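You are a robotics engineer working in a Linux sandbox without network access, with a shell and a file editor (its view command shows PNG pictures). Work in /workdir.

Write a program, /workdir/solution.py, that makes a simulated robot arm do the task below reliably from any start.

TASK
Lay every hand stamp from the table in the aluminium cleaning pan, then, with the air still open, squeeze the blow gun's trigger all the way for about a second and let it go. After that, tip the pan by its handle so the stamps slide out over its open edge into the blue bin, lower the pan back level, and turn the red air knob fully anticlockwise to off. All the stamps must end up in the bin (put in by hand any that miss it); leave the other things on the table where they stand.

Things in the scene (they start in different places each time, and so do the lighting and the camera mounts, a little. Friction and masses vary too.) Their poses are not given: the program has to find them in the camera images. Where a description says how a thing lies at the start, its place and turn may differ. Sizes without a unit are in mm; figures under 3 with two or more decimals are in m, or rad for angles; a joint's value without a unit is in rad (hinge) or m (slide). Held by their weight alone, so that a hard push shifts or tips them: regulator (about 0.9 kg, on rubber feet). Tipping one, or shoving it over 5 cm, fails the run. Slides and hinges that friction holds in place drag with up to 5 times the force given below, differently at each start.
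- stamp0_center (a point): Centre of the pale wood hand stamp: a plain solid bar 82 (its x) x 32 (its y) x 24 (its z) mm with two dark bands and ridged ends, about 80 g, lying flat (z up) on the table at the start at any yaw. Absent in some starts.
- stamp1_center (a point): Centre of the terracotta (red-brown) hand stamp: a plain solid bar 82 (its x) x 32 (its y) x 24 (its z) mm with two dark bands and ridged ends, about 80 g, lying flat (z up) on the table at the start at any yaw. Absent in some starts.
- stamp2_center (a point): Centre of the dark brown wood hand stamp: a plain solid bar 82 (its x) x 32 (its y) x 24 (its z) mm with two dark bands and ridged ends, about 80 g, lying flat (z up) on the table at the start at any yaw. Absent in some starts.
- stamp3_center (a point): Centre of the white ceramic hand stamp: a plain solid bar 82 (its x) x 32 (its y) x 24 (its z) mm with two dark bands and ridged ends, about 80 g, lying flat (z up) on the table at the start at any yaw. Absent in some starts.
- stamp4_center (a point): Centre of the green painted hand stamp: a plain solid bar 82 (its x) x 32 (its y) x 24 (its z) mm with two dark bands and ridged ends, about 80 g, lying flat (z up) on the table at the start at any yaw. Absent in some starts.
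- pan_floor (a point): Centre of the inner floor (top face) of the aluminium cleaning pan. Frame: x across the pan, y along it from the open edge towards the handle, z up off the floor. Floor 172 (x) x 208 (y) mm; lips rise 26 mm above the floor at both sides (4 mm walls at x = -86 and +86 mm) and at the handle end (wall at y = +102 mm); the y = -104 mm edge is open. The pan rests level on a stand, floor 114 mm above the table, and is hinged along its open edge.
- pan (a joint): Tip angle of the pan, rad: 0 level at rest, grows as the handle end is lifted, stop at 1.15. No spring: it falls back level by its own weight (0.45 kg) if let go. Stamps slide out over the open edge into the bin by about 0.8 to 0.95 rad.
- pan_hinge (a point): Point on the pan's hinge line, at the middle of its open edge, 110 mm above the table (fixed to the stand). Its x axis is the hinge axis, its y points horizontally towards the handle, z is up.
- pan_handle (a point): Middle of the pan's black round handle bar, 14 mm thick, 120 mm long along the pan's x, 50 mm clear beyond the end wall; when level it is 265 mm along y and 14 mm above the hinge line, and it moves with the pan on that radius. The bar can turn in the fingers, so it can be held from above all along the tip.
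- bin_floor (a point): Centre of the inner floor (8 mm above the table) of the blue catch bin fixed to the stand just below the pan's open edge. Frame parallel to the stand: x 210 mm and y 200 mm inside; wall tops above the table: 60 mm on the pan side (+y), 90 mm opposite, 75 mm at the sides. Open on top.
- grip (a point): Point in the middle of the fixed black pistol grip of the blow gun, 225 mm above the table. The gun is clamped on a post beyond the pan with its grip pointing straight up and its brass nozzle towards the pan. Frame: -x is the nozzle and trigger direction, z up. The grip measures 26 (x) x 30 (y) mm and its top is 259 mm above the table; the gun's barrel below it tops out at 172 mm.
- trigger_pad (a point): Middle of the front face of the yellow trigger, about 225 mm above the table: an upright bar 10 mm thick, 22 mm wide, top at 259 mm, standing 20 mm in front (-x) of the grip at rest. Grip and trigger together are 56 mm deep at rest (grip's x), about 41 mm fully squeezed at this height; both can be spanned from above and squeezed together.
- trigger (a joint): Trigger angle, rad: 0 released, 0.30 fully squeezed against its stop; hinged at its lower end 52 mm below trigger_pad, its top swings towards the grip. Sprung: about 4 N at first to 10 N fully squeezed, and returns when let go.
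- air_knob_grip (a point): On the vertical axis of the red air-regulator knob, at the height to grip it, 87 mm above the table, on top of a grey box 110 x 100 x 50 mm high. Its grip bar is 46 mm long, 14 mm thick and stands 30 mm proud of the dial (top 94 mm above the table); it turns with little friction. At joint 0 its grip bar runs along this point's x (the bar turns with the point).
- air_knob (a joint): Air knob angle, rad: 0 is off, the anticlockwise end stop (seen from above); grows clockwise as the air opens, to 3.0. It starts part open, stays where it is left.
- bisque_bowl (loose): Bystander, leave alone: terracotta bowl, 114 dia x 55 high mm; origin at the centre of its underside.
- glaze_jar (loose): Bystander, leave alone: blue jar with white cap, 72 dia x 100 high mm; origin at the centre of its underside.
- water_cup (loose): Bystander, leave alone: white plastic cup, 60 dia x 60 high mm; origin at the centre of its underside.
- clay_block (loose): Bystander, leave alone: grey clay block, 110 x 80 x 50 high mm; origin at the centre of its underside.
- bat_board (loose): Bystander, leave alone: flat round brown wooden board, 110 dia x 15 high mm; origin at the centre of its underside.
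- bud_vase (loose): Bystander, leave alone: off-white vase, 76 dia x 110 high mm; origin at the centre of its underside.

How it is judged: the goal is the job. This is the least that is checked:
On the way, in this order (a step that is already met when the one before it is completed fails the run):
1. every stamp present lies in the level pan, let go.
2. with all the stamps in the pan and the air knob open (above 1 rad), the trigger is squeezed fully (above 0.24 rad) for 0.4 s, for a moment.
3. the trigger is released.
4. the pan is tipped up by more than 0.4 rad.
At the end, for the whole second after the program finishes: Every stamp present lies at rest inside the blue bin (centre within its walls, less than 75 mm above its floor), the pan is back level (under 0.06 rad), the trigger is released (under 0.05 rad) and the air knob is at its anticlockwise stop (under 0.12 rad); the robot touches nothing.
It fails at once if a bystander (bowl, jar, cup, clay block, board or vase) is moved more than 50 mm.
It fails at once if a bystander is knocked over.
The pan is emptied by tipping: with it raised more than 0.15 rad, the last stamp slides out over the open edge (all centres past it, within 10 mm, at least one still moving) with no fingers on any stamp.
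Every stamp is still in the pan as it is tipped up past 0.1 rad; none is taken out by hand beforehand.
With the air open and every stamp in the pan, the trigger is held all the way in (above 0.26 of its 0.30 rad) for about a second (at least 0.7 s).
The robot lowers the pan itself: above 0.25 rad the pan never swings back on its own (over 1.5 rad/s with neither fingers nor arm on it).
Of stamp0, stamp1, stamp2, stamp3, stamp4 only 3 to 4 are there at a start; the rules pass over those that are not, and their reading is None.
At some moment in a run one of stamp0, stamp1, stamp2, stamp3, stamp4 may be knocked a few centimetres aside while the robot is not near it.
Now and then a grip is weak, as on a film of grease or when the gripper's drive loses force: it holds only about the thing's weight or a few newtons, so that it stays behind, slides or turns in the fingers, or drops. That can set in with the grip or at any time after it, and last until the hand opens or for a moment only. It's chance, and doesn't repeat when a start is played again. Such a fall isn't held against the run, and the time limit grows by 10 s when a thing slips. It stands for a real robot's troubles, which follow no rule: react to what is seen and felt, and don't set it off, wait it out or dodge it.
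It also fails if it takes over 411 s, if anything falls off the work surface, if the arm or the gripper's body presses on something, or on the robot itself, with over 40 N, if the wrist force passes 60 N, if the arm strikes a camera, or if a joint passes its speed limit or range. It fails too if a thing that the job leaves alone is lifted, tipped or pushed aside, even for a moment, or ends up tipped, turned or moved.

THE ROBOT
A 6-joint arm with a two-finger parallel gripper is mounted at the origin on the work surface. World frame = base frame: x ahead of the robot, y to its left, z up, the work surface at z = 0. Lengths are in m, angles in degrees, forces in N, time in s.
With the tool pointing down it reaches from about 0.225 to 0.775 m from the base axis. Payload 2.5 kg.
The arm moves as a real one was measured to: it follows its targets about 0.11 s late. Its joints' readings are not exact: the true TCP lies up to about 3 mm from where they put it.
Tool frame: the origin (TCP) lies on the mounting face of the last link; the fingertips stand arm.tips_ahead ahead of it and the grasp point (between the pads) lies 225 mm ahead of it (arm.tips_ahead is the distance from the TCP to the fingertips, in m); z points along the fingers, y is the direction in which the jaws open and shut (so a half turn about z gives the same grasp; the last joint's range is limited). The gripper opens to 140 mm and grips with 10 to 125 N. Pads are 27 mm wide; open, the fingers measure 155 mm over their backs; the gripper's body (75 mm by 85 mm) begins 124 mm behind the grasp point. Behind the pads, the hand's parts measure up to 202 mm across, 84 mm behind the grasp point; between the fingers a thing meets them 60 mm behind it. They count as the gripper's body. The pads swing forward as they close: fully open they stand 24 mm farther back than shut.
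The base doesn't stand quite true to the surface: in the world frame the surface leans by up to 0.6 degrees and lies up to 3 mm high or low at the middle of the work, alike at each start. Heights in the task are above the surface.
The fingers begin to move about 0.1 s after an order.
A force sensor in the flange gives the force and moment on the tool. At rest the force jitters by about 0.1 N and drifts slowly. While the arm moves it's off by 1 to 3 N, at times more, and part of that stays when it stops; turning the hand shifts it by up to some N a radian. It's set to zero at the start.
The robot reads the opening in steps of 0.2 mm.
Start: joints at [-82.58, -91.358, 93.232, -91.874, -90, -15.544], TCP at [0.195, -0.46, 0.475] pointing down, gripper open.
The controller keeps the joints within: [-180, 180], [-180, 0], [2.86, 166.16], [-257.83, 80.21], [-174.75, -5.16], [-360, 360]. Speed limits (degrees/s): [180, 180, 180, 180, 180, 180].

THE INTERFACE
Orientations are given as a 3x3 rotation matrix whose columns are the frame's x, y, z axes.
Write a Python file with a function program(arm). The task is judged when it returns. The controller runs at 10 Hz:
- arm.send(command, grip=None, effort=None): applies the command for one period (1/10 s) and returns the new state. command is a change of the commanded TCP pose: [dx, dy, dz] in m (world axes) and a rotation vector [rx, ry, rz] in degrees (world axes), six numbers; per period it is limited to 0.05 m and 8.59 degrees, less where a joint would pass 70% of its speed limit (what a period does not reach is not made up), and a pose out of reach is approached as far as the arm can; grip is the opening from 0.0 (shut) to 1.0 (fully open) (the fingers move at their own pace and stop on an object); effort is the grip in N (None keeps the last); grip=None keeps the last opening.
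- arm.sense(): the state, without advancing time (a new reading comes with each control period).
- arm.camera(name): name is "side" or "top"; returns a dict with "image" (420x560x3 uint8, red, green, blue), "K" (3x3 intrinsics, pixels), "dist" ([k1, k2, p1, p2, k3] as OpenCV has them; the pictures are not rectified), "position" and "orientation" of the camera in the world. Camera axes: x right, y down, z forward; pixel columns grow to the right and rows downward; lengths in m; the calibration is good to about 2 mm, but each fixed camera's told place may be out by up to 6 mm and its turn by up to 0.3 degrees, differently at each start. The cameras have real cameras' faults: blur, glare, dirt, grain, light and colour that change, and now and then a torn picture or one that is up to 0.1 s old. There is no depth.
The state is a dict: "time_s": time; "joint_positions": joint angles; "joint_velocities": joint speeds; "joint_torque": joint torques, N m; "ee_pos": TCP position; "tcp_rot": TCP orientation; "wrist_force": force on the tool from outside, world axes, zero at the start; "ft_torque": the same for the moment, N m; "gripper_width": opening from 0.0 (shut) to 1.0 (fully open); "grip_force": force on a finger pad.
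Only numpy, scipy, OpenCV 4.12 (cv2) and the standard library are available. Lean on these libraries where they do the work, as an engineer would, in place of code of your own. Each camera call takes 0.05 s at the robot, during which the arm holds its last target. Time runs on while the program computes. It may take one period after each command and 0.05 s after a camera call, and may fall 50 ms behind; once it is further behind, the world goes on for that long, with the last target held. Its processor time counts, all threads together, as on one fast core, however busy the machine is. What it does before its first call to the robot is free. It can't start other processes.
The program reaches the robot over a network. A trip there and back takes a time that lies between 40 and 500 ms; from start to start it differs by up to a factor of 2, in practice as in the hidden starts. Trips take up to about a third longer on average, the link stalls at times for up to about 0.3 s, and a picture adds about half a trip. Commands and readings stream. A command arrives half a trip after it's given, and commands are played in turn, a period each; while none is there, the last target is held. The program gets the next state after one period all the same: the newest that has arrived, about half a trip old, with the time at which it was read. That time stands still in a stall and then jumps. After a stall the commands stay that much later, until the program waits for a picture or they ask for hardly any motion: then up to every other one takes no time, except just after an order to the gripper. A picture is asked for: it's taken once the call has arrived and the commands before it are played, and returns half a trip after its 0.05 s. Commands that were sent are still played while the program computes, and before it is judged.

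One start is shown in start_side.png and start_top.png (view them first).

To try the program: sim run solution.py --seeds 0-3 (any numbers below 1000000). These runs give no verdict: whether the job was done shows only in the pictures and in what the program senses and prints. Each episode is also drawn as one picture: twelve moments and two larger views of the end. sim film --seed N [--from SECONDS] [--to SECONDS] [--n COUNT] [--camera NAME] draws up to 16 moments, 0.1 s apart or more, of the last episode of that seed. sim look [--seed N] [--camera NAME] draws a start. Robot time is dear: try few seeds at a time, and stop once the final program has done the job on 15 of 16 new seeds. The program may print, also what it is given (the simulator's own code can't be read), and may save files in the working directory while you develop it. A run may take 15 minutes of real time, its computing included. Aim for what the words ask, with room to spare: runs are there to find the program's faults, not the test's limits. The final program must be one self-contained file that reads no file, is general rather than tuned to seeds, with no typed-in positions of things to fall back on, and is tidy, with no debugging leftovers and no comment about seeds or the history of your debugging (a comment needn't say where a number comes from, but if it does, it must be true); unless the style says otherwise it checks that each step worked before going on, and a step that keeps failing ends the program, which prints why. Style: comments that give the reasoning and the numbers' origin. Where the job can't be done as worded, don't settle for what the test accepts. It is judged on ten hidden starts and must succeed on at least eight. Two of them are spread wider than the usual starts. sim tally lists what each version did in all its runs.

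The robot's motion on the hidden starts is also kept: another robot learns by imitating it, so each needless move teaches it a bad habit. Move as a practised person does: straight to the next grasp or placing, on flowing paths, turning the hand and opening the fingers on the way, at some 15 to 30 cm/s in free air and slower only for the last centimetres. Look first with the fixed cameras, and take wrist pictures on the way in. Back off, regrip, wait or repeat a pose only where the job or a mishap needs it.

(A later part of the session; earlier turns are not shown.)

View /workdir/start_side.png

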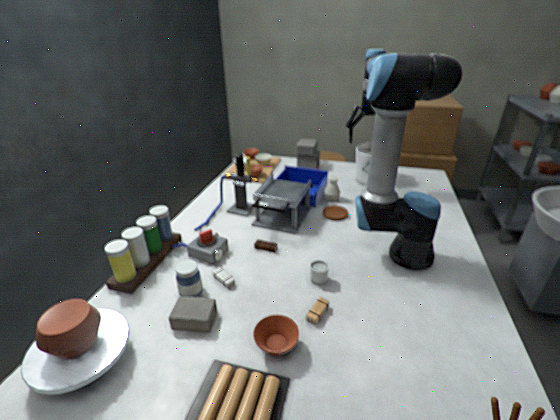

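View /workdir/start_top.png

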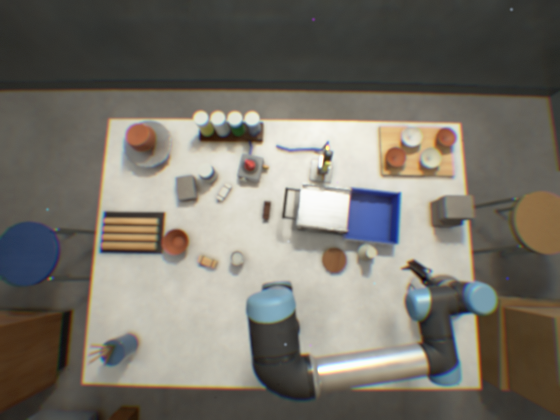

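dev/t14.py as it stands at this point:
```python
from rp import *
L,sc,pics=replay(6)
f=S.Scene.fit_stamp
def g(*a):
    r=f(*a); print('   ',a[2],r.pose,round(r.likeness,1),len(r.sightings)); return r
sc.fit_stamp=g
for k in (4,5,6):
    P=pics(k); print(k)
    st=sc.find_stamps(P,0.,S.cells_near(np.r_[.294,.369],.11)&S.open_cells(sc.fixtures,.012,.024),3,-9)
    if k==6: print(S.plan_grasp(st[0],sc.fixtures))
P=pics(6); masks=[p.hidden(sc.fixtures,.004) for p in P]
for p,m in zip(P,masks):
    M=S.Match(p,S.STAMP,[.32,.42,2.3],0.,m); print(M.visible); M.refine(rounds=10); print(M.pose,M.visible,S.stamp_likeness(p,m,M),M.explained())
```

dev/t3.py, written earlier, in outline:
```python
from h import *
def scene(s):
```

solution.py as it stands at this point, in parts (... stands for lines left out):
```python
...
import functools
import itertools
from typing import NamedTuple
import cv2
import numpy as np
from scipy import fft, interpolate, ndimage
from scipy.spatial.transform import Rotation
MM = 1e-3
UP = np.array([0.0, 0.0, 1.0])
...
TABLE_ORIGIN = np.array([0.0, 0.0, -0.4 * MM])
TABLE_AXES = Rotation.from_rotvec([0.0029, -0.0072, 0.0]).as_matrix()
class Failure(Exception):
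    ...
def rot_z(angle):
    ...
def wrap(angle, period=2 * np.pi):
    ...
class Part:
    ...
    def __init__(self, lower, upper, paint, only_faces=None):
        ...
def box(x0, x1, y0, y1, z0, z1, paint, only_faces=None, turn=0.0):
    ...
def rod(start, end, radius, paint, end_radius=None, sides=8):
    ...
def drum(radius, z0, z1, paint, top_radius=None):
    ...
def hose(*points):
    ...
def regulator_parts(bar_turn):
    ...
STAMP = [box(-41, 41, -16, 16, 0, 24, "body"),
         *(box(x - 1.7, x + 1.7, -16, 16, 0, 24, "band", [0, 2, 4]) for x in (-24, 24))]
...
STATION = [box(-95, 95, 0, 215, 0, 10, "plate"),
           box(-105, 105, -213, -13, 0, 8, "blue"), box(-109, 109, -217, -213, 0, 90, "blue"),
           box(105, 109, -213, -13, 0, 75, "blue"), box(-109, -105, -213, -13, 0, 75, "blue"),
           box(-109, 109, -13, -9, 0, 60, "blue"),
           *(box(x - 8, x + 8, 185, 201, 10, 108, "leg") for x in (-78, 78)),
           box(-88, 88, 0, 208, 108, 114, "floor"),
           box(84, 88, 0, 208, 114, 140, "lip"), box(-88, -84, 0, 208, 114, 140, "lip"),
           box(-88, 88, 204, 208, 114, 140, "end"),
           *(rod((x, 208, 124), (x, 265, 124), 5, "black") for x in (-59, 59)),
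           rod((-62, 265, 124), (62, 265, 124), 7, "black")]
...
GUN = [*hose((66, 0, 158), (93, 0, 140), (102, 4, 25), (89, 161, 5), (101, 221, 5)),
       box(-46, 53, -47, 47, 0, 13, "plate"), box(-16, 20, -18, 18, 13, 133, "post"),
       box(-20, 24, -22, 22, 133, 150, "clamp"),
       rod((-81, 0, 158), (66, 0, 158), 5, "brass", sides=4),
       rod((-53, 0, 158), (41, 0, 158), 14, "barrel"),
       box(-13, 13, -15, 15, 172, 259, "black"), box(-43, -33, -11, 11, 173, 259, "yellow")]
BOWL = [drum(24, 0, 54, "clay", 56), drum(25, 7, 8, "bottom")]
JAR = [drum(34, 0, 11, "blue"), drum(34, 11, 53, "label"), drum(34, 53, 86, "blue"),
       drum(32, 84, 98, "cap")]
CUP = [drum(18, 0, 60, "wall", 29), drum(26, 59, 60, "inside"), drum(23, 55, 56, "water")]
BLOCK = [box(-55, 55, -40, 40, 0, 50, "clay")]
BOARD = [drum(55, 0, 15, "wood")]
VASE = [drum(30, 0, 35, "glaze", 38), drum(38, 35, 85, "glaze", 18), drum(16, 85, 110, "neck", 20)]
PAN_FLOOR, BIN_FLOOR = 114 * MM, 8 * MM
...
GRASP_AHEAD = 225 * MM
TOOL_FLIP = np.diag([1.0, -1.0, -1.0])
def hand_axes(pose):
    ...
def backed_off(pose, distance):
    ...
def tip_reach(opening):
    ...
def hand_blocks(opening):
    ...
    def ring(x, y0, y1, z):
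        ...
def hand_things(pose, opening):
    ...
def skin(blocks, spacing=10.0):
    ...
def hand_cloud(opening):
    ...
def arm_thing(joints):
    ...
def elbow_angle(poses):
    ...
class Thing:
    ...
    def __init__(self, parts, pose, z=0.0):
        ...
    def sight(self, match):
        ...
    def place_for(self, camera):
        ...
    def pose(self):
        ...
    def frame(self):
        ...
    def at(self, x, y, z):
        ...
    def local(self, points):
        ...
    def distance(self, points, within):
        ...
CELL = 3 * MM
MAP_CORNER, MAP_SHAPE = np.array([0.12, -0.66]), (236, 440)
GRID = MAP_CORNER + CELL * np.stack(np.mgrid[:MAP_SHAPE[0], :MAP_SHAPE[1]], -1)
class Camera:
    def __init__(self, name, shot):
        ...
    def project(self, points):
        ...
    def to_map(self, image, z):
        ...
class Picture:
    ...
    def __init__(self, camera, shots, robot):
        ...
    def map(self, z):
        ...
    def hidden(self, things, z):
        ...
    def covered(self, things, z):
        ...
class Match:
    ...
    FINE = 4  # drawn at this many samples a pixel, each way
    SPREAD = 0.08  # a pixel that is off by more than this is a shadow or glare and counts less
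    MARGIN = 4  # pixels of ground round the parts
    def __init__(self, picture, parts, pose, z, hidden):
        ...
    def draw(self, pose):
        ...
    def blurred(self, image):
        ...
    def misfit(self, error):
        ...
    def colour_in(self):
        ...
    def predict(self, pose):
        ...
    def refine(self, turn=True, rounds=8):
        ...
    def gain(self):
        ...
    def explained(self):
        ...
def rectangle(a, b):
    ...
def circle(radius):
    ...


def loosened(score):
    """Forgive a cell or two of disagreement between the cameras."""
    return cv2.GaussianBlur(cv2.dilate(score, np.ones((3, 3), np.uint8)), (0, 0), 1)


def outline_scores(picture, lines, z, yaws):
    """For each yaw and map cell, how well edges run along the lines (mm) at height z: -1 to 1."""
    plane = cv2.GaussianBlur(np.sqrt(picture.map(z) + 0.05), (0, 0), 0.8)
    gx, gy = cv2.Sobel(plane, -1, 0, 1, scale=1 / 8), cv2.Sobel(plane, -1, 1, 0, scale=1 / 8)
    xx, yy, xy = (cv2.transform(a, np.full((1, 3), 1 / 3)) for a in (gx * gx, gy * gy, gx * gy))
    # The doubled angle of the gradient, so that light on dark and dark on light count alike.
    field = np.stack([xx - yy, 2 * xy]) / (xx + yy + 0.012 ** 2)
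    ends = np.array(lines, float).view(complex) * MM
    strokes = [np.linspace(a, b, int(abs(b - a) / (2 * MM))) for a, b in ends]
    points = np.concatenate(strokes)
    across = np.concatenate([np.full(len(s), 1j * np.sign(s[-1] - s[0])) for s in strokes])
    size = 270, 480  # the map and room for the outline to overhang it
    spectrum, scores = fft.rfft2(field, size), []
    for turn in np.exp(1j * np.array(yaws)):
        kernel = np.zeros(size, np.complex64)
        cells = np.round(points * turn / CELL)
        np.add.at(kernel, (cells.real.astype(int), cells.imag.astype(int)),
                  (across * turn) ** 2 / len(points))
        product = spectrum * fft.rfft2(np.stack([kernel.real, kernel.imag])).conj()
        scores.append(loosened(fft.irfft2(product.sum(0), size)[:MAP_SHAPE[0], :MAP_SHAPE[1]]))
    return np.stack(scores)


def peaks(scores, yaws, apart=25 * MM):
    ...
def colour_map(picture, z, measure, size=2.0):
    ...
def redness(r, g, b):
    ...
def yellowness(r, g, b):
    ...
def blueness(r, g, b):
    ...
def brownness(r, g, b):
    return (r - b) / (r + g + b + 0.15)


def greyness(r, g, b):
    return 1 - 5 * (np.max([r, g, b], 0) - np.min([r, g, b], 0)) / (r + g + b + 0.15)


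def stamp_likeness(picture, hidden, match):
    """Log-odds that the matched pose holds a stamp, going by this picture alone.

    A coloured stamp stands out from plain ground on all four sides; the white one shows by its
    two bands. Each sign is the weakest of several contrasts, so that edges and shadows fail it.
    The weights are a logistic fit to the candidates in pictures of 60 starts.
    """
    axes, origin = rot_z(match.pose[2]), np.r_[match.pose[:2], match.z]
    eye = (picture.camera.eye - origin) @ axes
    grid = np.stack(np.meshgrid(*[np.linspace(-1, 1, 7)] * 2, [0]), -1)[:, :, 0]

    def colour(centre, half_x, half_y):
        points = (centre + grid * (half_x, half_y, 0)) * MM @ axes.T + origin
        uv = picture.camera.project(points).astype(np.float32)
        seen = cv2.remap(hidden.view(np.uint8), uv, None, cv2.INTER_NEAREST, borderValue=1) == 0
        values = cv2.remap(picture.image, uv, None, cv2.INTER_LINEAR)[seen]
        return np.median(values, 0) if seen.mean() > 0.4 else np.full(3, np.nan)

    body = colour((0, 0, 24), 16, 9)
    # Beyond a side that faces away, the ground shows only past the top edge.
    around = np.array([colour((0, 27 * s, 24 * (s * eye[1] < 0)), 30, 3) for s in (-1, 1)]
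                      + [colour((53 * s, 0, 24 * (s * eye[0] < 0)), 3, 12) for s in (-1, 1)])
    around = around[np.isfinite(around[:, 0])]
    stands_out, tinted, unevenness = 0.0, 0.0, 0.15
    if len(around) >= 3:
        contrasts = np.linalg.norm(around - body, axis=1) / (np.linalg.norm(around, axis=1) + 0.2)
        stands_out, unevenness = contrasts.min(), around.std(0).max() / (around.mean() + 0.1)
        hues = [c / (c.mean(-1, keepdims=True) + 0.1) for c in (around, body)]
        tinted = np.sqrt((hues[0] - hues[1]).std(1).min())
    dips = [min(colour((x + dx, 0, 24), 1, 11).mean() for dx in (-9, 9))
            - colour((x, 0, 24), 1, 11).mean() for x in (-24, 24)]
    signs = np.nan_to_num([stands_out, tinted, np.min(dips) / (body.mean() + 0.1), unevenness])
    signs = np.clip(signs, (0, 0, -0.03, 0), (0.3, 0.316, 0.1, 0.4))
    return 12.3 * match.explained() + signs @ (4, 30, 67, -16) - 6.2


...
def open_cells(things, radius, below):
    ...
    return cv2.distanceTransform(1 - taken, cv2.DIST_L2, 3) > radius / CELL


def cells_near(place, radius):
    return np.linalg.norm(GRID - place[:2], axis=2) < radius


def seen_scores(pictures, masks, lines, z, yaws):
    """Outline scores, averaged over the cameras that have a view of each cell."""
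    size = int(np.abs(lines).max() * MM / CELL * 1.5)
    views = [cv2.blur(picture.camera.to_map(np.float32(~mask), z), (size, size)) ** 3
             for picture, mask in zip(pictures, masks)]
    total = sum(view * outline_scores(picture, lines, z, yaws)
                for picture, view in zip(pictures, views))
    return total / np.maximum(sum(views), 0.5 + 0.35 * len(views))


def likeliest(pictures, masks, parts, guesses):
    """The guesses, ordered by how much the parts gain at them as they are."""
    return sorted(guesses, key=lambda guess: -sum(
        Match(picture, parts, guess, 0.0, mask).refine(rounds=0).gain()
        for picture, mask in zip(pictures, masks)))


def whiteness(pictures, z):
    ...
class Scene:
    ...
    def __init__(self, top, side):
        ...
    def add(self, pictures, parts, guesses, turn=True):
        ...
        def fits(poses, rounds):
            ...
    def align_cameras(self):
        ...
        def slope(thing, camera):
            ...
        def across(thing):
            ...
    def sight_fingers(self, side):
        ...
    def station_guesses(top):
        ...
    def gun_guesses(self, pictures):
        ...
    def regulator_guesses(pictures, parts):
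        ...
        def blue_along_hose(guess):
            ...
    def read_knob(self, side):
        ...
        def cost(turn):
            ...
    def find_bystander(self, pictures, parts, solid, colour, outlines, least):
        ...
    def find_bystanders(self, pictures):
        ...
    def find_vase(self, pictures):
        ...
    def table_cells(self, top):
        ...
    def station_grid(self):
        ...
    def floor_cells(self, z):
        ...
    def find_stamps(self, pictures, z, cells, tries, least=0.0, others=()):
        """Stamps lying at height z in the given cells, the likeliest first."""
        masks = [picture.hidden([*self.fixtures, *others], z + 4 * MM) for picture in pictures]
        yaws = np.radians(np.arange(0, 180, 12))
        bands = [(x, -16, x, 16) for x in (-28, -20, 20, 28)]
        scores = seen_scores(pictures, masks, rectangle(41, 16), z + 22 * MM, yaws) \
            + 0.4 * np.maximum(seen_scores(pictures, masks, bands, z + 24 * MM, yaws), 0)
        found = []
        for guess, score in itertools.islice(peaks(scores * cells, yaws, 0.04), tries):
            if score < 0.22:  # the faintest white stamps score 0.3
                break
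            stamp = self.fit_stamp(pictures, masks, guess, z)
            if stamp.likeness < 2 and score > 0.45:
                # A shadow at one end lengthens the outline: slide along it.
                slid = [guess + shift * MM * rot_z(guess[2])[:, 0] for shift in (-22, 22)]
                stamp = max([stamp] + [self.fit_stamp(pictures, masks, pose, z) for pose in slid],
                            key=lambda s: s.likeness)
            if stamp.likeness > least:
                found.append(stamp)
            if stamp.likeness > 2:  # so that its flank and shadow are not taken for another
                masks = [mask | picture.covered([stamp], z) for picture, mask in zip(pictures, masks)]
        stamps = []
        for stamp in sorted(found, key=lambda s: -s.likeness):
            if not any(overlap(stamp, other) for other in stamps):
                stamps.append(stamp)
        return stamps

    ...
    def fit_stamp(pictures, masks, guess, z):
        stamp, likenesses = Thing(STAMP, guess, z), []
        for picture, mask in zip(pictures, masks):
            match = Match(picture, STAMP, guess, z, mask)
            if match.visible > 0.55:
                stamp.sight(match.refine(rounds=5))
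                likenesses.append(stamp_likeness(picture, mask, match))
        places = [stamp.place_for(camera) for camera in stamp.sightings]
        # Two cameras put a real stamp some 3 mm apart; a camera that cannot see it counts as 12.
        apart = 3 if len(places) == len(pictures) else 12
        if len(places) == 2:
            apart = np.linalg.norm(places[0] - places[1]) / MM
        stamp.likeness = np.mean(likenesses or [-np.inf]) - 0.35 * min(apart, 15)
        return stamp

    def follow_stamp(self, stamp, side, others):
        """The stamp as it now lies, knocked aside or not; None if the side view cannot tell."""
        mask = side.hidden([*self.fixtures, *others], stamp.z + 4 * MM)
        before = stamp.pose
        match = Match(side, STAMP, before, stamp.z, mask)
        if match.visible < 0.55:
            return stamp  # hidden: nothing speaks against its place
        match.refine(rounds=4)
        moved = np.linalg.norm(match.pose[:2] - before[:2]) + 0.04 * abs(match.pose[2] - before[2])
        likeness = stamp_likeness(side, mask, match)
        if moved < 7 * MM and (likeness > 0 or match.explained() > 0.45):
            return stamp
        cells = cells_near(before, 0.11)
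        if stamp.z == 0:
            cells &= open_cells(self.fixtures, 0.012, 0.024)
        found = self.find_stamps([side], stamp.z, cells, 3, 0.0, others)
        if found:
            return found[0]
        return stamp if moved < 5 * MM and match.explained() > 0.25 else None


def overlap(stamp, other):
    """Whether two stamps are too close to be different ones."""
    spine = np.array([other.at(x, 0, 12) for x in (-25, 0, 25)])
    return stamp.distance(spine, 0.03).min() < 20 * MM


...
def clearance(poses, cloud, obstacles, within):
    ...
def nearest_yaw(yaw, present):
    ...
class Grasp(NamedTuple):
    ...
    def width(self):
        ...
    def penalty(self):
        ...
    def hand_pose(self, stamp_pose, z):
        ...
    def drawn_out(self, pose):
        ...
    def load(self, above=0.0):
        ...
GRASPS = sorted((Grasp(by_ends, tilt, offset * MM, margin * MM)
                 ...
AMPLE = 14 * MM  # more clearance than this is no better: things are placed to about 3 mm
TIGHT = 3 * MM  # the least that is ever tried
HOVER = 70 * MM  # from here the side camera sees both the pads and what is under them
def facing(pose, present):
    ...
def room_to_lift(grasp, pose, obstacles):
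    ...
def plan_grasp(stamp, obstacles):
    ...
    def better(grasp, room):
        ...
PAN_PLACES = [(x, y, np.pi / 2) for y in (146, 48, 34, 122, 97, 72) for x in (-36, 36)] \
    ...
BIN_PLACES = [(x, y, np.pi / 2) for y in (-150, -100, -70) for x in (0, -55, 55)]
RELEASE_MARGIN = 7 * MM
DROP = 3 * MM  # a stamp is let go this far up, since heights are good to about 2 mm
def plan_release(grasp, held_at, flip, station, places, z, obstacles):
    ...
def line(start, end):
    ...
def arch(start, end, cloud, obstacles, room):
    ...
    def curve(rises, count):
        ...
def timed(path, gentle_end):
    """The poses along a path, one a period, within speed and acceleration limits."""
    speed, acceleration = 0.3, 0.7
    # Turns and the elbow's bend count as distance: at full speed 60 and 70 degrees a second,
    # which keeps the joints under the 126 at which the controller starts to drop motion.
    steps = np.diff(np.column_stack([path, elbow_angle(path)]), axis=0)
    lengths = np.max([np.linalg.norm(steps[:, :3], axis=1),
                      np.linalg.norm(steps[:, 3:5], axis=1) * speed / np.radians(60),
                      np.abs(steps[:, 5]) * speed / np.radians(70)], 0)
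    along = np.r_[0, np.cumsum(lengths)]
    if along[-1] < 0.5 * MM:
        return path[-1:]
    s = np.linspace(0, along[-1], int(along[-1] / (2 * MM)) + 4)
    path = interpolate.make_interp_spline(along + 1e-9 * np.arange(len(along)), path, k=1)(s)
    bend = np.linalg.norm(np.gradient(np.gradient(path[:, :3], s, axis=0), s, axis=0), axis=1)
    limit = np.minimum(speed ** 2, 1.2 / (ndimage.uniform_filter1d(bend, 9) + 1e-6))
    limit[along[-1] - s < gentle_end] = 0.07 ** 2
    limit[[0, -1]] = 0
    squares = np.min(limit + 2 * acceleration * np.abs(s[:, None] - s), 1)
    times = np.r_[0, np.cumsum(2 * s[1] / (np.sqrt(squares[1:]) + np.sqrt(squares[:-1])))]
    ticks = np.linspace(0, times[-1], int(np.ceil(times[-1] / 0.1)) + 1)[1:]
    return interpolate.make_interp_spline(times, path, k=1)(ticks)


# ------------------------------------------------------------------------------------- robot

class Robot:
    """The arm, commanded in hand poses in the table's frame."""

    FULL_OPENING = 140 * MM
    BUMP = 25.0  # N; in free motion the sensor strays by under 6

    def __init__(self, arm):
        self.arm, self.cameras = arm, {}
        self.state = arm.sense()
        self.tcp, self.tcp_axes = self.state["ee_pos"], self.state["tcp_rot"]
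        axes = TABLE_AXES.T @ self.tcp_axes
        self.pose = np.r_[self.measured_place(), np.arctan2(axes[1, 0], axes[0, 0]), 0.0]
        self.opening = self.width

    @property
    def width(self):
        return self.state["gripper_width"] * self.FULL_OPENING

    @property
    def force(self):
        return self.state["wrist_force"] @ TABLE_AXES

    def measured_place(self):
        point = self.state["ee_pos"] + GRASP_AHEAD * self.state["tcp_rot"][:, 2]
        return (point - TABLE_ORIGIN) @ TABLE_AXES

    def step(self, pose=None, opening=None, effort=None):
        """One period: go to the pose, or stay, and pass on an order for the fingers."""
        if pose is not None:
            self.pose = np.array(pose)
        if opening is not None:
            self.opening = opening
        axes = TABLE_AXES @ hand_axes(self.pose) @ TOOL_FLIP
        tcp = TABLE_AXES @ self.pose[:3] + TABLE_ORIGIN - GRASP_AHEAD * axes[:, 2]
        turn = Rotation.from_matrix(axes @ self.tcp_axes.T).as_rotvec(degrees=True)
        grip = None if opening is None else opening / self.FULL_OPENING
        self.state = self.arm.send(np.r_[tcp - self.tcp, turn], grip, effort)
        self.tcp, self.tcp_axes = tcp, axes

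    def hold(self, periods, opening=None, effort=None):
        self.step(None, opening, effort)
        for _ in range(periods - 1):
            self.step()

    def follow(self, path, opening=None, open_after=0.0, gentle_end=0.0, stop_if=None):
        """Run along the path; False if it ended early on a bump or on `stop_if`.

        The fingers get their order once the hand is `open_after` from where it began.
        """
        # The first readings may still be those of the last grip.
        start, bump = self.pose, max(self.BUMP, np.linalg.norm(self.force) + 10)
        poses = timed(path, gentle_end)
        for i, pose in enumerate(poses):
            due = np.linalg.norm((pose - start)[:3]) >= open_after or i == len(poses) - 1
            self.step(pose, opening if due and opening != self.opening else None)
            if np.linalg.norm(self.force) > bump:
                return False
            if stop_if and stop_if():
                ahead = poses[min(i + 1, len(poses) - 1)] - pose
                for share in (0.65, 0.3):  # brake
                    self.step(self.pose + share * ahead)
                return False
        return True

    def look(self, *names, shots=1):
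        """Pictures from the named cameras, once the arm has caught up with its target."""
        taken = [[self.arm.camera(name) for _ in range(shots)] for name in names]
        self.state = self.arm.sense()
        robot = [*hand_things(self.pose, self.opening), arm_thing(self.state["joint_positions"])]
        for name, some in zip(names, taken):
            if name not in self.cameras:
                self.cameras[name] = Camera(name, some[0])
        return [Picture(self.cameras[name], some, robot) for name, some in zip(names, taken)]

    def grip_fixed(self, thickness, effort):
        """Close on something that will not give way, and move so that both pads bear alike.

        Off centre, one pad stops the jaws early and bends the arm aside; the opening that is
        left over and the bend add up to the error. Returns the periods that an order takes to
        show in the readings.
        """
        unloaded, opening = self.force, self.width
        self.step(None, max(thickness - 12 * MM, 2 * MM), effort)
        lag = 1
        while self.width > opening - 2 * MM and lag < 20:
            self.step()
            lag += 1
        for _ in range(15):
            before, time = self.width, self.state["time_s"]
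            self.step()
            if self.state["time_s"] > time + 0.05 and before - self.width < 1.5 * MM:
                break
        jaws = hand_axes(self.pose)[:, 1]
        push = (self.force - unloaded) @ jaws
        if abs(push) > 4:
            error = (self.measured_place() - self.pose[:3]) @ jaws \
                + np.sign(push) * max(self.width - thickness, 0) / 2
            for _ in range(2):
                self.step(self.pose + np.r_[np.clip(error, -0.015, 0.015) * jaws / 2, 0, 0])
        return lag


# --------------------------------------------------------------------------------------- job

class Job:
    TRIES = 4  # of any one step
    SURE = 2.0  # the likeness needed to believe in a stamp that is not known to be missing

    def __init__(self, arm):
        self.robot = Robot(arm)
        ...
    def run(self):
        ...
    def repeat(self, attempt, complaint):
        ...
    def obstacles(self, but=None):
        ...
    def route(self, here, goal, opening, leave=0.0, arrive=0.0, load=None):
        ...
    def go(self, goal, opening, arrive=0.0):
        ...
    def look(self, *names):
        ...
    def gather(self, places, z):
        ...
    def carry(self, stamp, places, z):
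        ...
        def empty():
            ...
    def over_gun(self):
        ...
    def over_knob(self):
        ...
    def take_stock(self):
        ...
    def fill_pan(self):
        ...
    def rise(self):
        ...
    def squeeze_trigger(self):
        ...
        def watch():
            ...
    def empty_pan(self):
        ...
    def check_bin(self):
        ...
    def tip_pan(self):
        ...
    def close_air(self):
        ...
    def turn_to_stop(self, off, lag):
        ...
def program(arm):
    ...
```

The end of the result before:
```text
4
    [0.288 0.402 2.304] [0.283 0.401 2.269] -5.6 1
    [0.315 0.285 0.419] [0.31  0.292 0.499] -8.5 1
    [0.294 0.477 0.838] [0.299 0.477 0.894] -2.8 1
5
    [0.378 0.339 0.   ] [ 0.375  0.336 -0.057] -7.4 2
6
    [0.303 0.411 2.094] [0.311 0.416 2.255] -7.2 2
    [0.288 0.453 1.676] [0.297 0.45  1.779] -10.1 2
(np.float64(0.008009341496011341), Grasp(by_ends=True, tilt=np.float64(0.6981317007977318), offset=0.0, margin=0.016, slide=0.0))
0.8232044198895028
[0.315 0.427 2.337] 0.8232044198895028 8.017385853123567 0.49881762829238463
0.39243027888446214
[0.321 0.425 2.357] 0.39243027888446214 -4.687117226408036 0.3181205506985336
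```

```bash
cd /workdir; cp solution.py dev/bak1.py; python3 - <<'E'
s=open('solution.py').read()
def rep(a,b):
    global s
    assert s.count(a)==1,(s.count(a),a)
    s=s.replace(a,b)
rep("def outline_scores(picture, lines, z, yaws):","def outline_scores(picture, lines, z, yaws, seen=1.0):")
rep("field = np.stack([xx - yy, 2 * xy]) / (","field = seen * np.stack([xx - yy, 2 * xy]) / (")
a=s.index("def seen_scores"); b=s.index("def likeliest")
s=s[:a]+'''def seen_scores(pictures, masks, lines, z, yaws):
    """Outline scores, averaged over as much of the outline as the cameras have a view of."""
    size = int(np.abs(lines).max() * MM / CELL * 2)
    views = [picture.camera.to_map(np.float32(~mask), z) for picture, mask in zip(pictures, masks)]
    total = sum(outline_scores(picture, lines, z, yaws, cv2.erode(view, np.ones((3, 3))))
                for picture, view in zip(pictures, views))
    return total / np.maximum(cv2.blur(sum(views), (size, size)), 0.4 + 0.35 * len(views))


'''+s[b:]
open('solution.py','w').write(s)
E
cd dev; python3 t14.py; cat > t15.py <<'E'
# synthetic knocks: a painted bystander is put against each stamp
from t3 import *
import copy
KINDS=[(S.BOWL,S.drum(25,0,55,'b',58),(.75,.42,.3)),(S.BLOCK,S.BLOCK[0],(.6,.58,.56)),(S.JAR,S.drum(36,0,100,'j'),(.5,.6,.8)),(S.BOARD,S.BOARD[0],(.7,.5,.35)),(S.CUP,S.drum(30,0,60,'c'),(.9,.9,.9))]
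def job(s):
    P,sc=scene(s); rng=np.random.default_rng(s); out=[]
    st=sc.find_stamps(P,0.,sc.table_cells(P[0])&(sc.station_grid()[1]>0),12,-.5)[:4]
    for x in st:
        pts=S.skin([S.STAMP[0].corners.reshape(2,4,3)*1e3],3)@x.frame[1].T+x.frame[0]
        for _ in range(30):
            k=rng.integers(5); parts,solid,col=KINDS[k]; a=rng.uniform(0,6.28); yaw=rng.uniform(0,3.14)
            for d in np.arange(.03,.15,.001):
                t=S.Thing(parts,(*(x.pose[:2]+d*np.r_[np.cos(a),np.sin(a)]),yaw)); t.solids=[solid]
                if t.distance(pts,.01).min()>0: break
            if min(o.distance(np.array([t.at(0,0,20)]),.2)[0] for o in sc.fixtures+[y for y in st if y is not x])>.07: break
        else: continue
        Q=[]
        for p in P:
            q=copy.copy(p); behind=np.linalg.norm(t.pose[:2]-p.camera.eye[:2])>np.linalg.norm(x.pose[:2]-p.camera.eye[:2])
            m=cv2.erode(np.uint8(p.covered([t],.024 if behind else 0)),np.ones((3,3)))
            if behind: m|=cv2.erode(np.uint8(p.covered([t],0)),np.ones((3,3)))&~cv2.erode(np.uint8(p.covered([x],0)),np.ones((3,3)))
            m=cv2.GaussianBlur(np.float32(m),(0,0),p.camera.blur)[...,None]; q.image=np.float32(p.image*(1-m)+m*col); Q.append(q)
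        sc.fixtures.append(t); others=[y for y in st if y is not x]
        old=S.Thing(S.STAMP,x.pose+np.r_[-.045*np.cos(a),-.045*np.sin(a),rng.uniform(-.4,.4)])
        r=sc.follow_stamp(old,Q[1],others); e1='-' if r is None else 'OLD' if r is old else f'{np.linalg.norm(r.pose[:2]-x.pose[:2])*1e3:.0f}'
        f=[y for y in sc.find_stamps(Q,0.,sc.table_cells(Q[0]),7,-3) if not any(S.overlap(y,o) for o in others)]
        e2='-' if not f else f'{np.linalg.norm(f[0].pose[:2]-x.pose[:2])*1e3:.0f}({f[0].likeness:.0f})'
        t0=time.process_time(); w,g=S.plan_grasp(x,sc.fixtures+others); t0=time.process_time()-t0
        sc.fixtures.pop(); out.append((s,k,round(float(x.likeness)),e1,e2,'X' if g is None else f'{w*1e3:.0f}{"E"*g.by_ends}t{np.degrees(g.tilt):.0f}s{g.slide*1e3:.0f}',round(t0,1)))
    return out,len(sc.fixtures),len(st)
if __name__=='__main__':
    R=Pool(4).map(job,range(int(sys.argv[1]),int(sys.argv[2]))); A=sum([r[0] for r in R],[])
    for i in range(0,len(A),3): print(''.join(f'{" ".join(map(str,a)):45s}' for a in A[i:i+3]))
    print(''.join(str(r[1]) for r in R),''.join(str(r[2]) for r in R))
    e=lambda t:99 if t in('-','OLD') else float(t.split('(')[0])
    print(len(A),'side ok',sum(e(a[3])<7 for a in A),'side wrong',sum(e(a[3])>=7 and a[3]!='-' for a in A),'both ok',sum(e(a[4])<7 for a in A),'wrong',sum(e(a[4])>=7 and a[4]!='-' for a in A),'X',sum(a[5]=='X' for a in A))
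E
python3 t15.py 0 40
```

```text
4
    [0.303 0.441 2.094] [0.306 0.441 2.248] 3.3 1
    [0.378 0.363 0.   ] [ 0.382  0.371 -0.033] -2.6 1
    [0.285 0.405 2.304] [0.281 0.409 2.311] -14.3 1
5
    [0.303 0.441 2.094] [0.307 0.441 2.261] -0.6 1
    [0.363 0.372 0.209] [0.351 0.376 0.267] -7.3 1
    [0.381 0.336 0.   ] [ 0.376  0.337 -0.046] -8.3 2
6
    [0.312 0.432 2.304] [0.315 0.427 2.304] 3.7 1
    [0.309 0.474 0.628] [0.309 0.474 0.628] -inf 0
    [0.348 0.411 0.419] [0.348 0.411 0.419] -inf 0
(np.float64(0.007136676870014177), Grasp(by_ends=True, tilt=np.float64(0.8726646259971648), offset=0.0, margin=0.016, slide=0.0))
0.8232044198895028
[0.315 0.427 2.337] 0.8232044198895028 8.017385853123567 0.49881762829238463
0.39243027888446214
[0.321 0.425 2.357] 0.39243027888446214 -4.687117226408036 0.3181205506985336
0 4 13 21 3(7) 12t-20s0 0.3                  0 3 12 2 1(13) 13t0s0 0.1                    0 1 11 1 3(9) 7t20s-30 2.3                   
1 2 18 0 0(18) 12t-20s0 0.3                  1 2 15 OLD 0(14) 10t0s-30 0.6                1 2 11 0 0(8) 11t30s0 0.4                    
2 4 16 83 2(11) 2t10s-30 2.9                 2 1 15 0 0(12) 12t20s0 0.4                   2 3 11 2 1(12) 14t0s0 0.0                    
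3 4 16 OLD 2(12) 10Et20s0 0.9                3 0 13 OLD 0(12) 0t-50s0 2.0                 3 2 0 - 1(-1) 2Et-40s0 2.3                   
4 3 12 1 0(12) 9Et0s0 0.8                    4 4 12 2 0(11) 11t20s0 0.5                   5 4 15 20 1(9) 12t-20s0 0.3                  
5 2 13 2 1(13) 12t-20s0 0.2                  5 2 10 OLD 2(10) 5Et-10s0 1.5                6 3 14 2 0(14) 14t0s0 0.1                    
6 0 10 40 - -2Et-30s0 2.0                    6 2 10 2 0(7) 7t10s0 1.5                     6 3 1 - 1(-1) 14t0s0 0.0                     
7 4 15 0 1(7) 3Et10s0 2.1                    7 2 9 0 0(10) 7t10s0 1.9                     7 3 4 1 2(4) 8Et0s0 1.3                      
8 0 18 35 - 4Et-30s-30 2.3                   8 1 18 0 0(17) 9t-50s0 0.7                   8 0 15 - - 0Et-40s0 2.2                      
9 2 16 1 0(12) 12t20s0 0.4                   9 4 13 1 0(14) 10t40s0 0.9                   9 4 12 1 1(13) 12t20s0 0.2                   
10 0 14 OLD 1(8) 0Et-40s0 2.9                10 1 9 1 1(7) 2t10s0 2.3                     10 1 8 - 1(3) 6Et-20s0 1.2                   
11 0 16 32 20(2) 2Et-40s0 2.2                11 1 14 1 0(14) 4Et-10s0 2.0                 11 3 13 2 2(10) 14t0s0 0.0                   
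12 3 14 OLD 0(14) 8t0s0 1.0                  12 1 8 - 3(6) 10t-30s0 0.6                   12 3 1 5 2(2) 13t0s0 0.1                     
13 3 16 1 0(8) 12t10s0 0.2                   13 0 15 - 1(7) -1Et40s0 3.0                  13 4 13 1 0(14) 5Et30s0 3.4                  
13 4 7 - - X 3.4                             14 4 15 0 0(15) 12t-20s0 0.3                 14 0 14 2 2(15) 6Et-50s0 1.4                 
14 1 14 1 0(16) 9t-20s0 0.8                  14 2 5 139 2(-0) 9Et20s0 0.8                 15 3 16 2 1(16) 13t0s0 0.1                   
15 4 12 27 1(13) 1t-50s-30 2.6               15 3 6 34 0(2) 8Et0s0 1.6                    16 2 15 0 1(16) 10t-40s0 0.7                 
16 4 7 0 0(7) 9t40s0 0.7                     16 3 4 1 0(6) 14t0s0 0.0                     17 4 18 - 1(16) 7Et-30s0 2.0                 
17 2 14 1 0(8) 11t20s0 0.5                   17 2 14 5 1(14) 9t50s0 1.1                   17 4 5 2 0(5) 12t-20s0 0.4                   
18 0 18 1 0(19) 10t-50s0 1.1                 18 4 17 1 1(17) 10Et20s0 0.7                 19 4 17 1 1(17) 9Et-20s0 0.7                 
19 4 10 36 0(7) 12t20s0 0.3                  19 3 10 OLD - 8t0s0 1.3                      20 4 14 0 1(11) 4Et-10s0 2.5                 
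20 4 14 1 1(14) 12t20s0 0.3                  20 0 5 - - 5Et50s0 2.0                       21 1 15 4 3(10) 7Et-40s0 1.0                 
21 3 12 2 2(12) 9Et0s0 0.7                   21 4 11 3 0(11) 10t0s30 0.9                  21 2 6 OLD 337(-1) 8Et-20s0 1.0              
22 1 16 1 0(17) 9Et-30s0 0.9                 22 0 14 - 527(-2) X 2.0                      22 1 14 21 3(7) 6Et-50s0 1.2                 
23 0 14 9 10(-0) -1Et-30s0 2.4               23 2 13 38 4(11) 5Et10s0 1.6                 23 1 7 133 1(2) 10t-30s0 0.6                 
24 1 16 OLD 1(7) 10Et-20s0 0.8               24 0 15 - 0(11) 4t20s30 2.5                  24 2 11 1 2(5) 7Et20s0 1.1                   
25 0 15 2 1(7) 10t10s30 1.0                  25 0 14 1 0(8) 9t10s30 1.1                   25 4 12 - 2(12) 10Et-20s0 0.9                
25 0 10 2 1(6) X 4.4                         26 4 17 - 2(13) 7Et-20s0 1.7                 26 4 15 1 1(9) 6Et30s0 2.2                   
26 0 13 2 1(6) 0Et-30s-30 2.4                27 0 11 1 1(6) 1Et-40s0 2.9                  27 0 7 36 - -1Et30s0 3.1                     
28 3 16 1 0(11) 14t0s0 0.0                   28 4 15 1 0(15) 7t10s0 1.8                   28 4 13 - 3(14) 9Et-20s0 1.0                 
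28 0 7 2 0(7) 4Et50s0 2.4                    29 0 15 OLD - 5Et-30s-30 2.1                 29 1 14 - 1(-2) 2Et-20s0 1.9                 
29 1 13 2 0(13) 5t10s0 1.6                   30 3 15 0 0(15) 14t0s0 0.0                   30 3 15 1 1(13) 13t0s0 0.0                   
30 2 6 - 1(2) 9Et20s0 1.0                    31 2 17 1 0(17) 12t-20s0 0.2                 31 0 15 1 0(12) 5t0s-30 1.5                  
31 0 10 5 1(5) -0Et40s0 2.1                  32 4 15 9 1(15) 7Et-50s0 1.4                 32 3 14 1 0(10) 14t0s0 0.0                   
32 4 14 26 1(9) 5Et40s0 2.3                  32 0 7 0 1(5) 2Et40s0 2.5                    33 2 17 13 1(15) 8t50s0 1.2                  
33 4 17 0 0(16) 8Et-30s0 1.0                 33 0 12 1 1(8) -2Et30s0 2.0                  33 0 7 2 0(5) 7t20s30 1.6                    
34 0 14 2 1(9) 9t10s30 1.3                   34 1 8 - 4(10) 9Et-20s0 0.9                  34 2 8 - 3(12) 12t-20s0 0.4                  
35 0 18 28 1(12) 9t10s30 1.1                 35 0 13 OLD 2(0) X 2.1                       35 4 12 1 0(14) 9Et20s0 1.1                  
35 4 10 1 0(10) 4t-10s0 2.5                  36 0 14 OLD - 2t0s-30 3.7                    36 4 12 7 1(12) 10t0s30 0.7                  
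36 2 12 - 3(11) 4Et-10s0 1.6                 36 4 4 - - 10t-40s0 0.7                      37 0 13 3 0(14) 5t0s30 2.9                   
37 2 13 2 1(13) 9Et20s0 1.2                  37 0 12 22 1(9) 1Et-40s0 3.7                 37 4 7 - 4(2) 10Et-20s0 0.9                  
38 2 14 1 1(8) 9Et-20s0 1.0                  38 2 10 27 1(9) 11t30s0 0.5                  38 4 9 2 0(8) 11t-30s0 0.6                   
38 2 3 - 2(-1) 8Et-30s0 1.1                  39 4 15 OLD 0(14) 12t-20s0 0.3               39 3 8 12 1(6) 9Et0s0 0.8                    
8888888888888888888888888888888888888888 3333334433333443342344333433434344444444
129 side ok 71 side wrong 36 both ok 115 wrong 4 X 4
```

```bash
cd /workdir; python3 - <<'E'
s=open('solution.py').read()
def rep(a,b):
    global s
    assert s.count(a)==1,(s.count(a),a)
    s=s.replace(a,b)
rep('''                likenesses.append(stamp_likeness(picture, mask, match))
        places''','''                likenesses.append(stamp_likeness(picture, mask, match))
            # With one end out of sight, the slanting view alone misplaces it by centimetres.
            if picture.camera.name == "side" and len(likenesses) == 1 and 0.55 < match.visible < 0.9:
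                likenesses = []
        places''')
a=s.index("    def follow_stamp"); b=s.index("def overlap")
s=s[:a]+'''    def follow_stamp(self, stamp, picture, others):
        """The stamp as it now lies, knocked aside or not; None if this picture cannot tell."""
        mask = picture.hidden([*self.fixtures, *others], stamp.z + 4 * MM)
        before = stamp.pose
        match = Match(picture, STAMP, before, stamp.z, mask)
        if match.visible < 0.55:
            return stamp  # hidden: nothing speaks against its place
        match.refine(rounds=4)
        moved = np.linalg.norm(match.pose[:2] - before[:2]) + 0.04 * abs(match.pose[2] - before[2])
        likeness = stamp_likeness(picture, mask, match)
        if moved < 7 * MM and (likeness > 0 or match.explained() > 0.45):
            if picture.camera not in stamp.sightings:
                stamp.sight(match)
            return stamp
        cells = cells_near(before, 0.11)
        if stamp.z == 0:
            cells &= open_cells(self.fixtures, 0.012, 0.024)
        found = self.find_stamps([picture], stamp.z, cells, 3, SURE, others)
        if found:
            return found[0]
        return stamp if moved < 5 * MM and match.explained() > 0.25 else None


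'''+s[b:]
rep("    SURE = 2.0  # the likeness needed to believe in a stamp that is not known to be missing\n","")
s=s.replace("self.SURE","SURE")
rep("def stamp_likeness(","SURE = 2.0  # the likeness needed to believe in a stamp that is not known to be missing\n\n\ndef stamp_likeness(")
rep("stamp.likeness < 2 and","stamp.likeness < SURE and"); rep("stamp.likeness > 2:","stamp.likeness > SURE:")
open('solution.py','w').write(s)
E
cd dev; python3 - <<'E'
s=open('t15.py').read()
s=s.replace("""        f=[y for""","""        r=sc.follow_stamp(S.Thing(S.STAMP,old.guess),Q[0],others); e0='-' if r is None else f'{np.linalg.norm(r.pose[:2]-x.pose[:2])*1e3:.0f}'
        f=[y for""").replace("t0=time.process_time(); w,g=S.plan_grasp(x,sc.fixtures+others); t0=time.process_time()-t0","g=None").replace("round(t0,1)","e0").replace("'X',sum","'top ok',sum(e(a[6])<7 for a in A),'wrong',[a for a in A if e(a[6])>=7 and a[6]!='-'],[a for a in A if 7<=e(a[3])<99],'X',sum").replace("    for i in range(0,len(A),3)","    for i in []")
open('t16.py','w').write(s)
E
python3 t16.py 0 40
```

```text
8888888888888888888888888888888888888888 3333334433333443342344333433434344444444
129 side ok 44 side wrong 24 both ok 111 wrong 2 top ok 97 wrong [(12, np.int64(3), 1, '-', '2(2)', 'X', '7'), (13, np.int64(0), 15, '-', '1(7)', 'X', '16'), (15, np.int64(4), 12, '-', '1(13)', 'X', '45'), (24, np.int64(1), 16, 'OLD', '1(7)', 'X', '45'), (26, np.int64(0), 13, '2', '1(6)', 'X', '12'), (31, np.int64(0), 10, '5', '1(5)', 'X', '23'), (36, np.int64(0), 14, 'OLD', '-', 'X', '18'), (37, np.int64(4), 7, '-', '4(2)', 'X', '26')] [(2, np.int64(4), 16, '83', '2(11)', 'X', '2'), (19, np.int64(4), 10, '34', '0(7)', 'X', '1'), (20, np.int64(4), 14, '18', '1(11)', 'X', '2'), (22, np.int64(1), 14, '21', '3(7)', 'X', '2'), (23, np.int64(2), 13, '38', '4(11)', 'X', '4'), (28, np.int64(3), 16, '15', '0(11)', 'X', '2'), (30, np.int64(3), 15, '18', '1(13)', 'X', '1'), (32, np.int64(4), 15, '9', '1(15)', 'X', '1'), (33,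 np.int64(2), 17, '24', '1(15)', 'X', '2'), (36, np.int64(4), 12, '7', '1(12)', 'X', '4'), (37, np.int64(0), 12, '25', '24(5)', 'X', '-')] X 129
```

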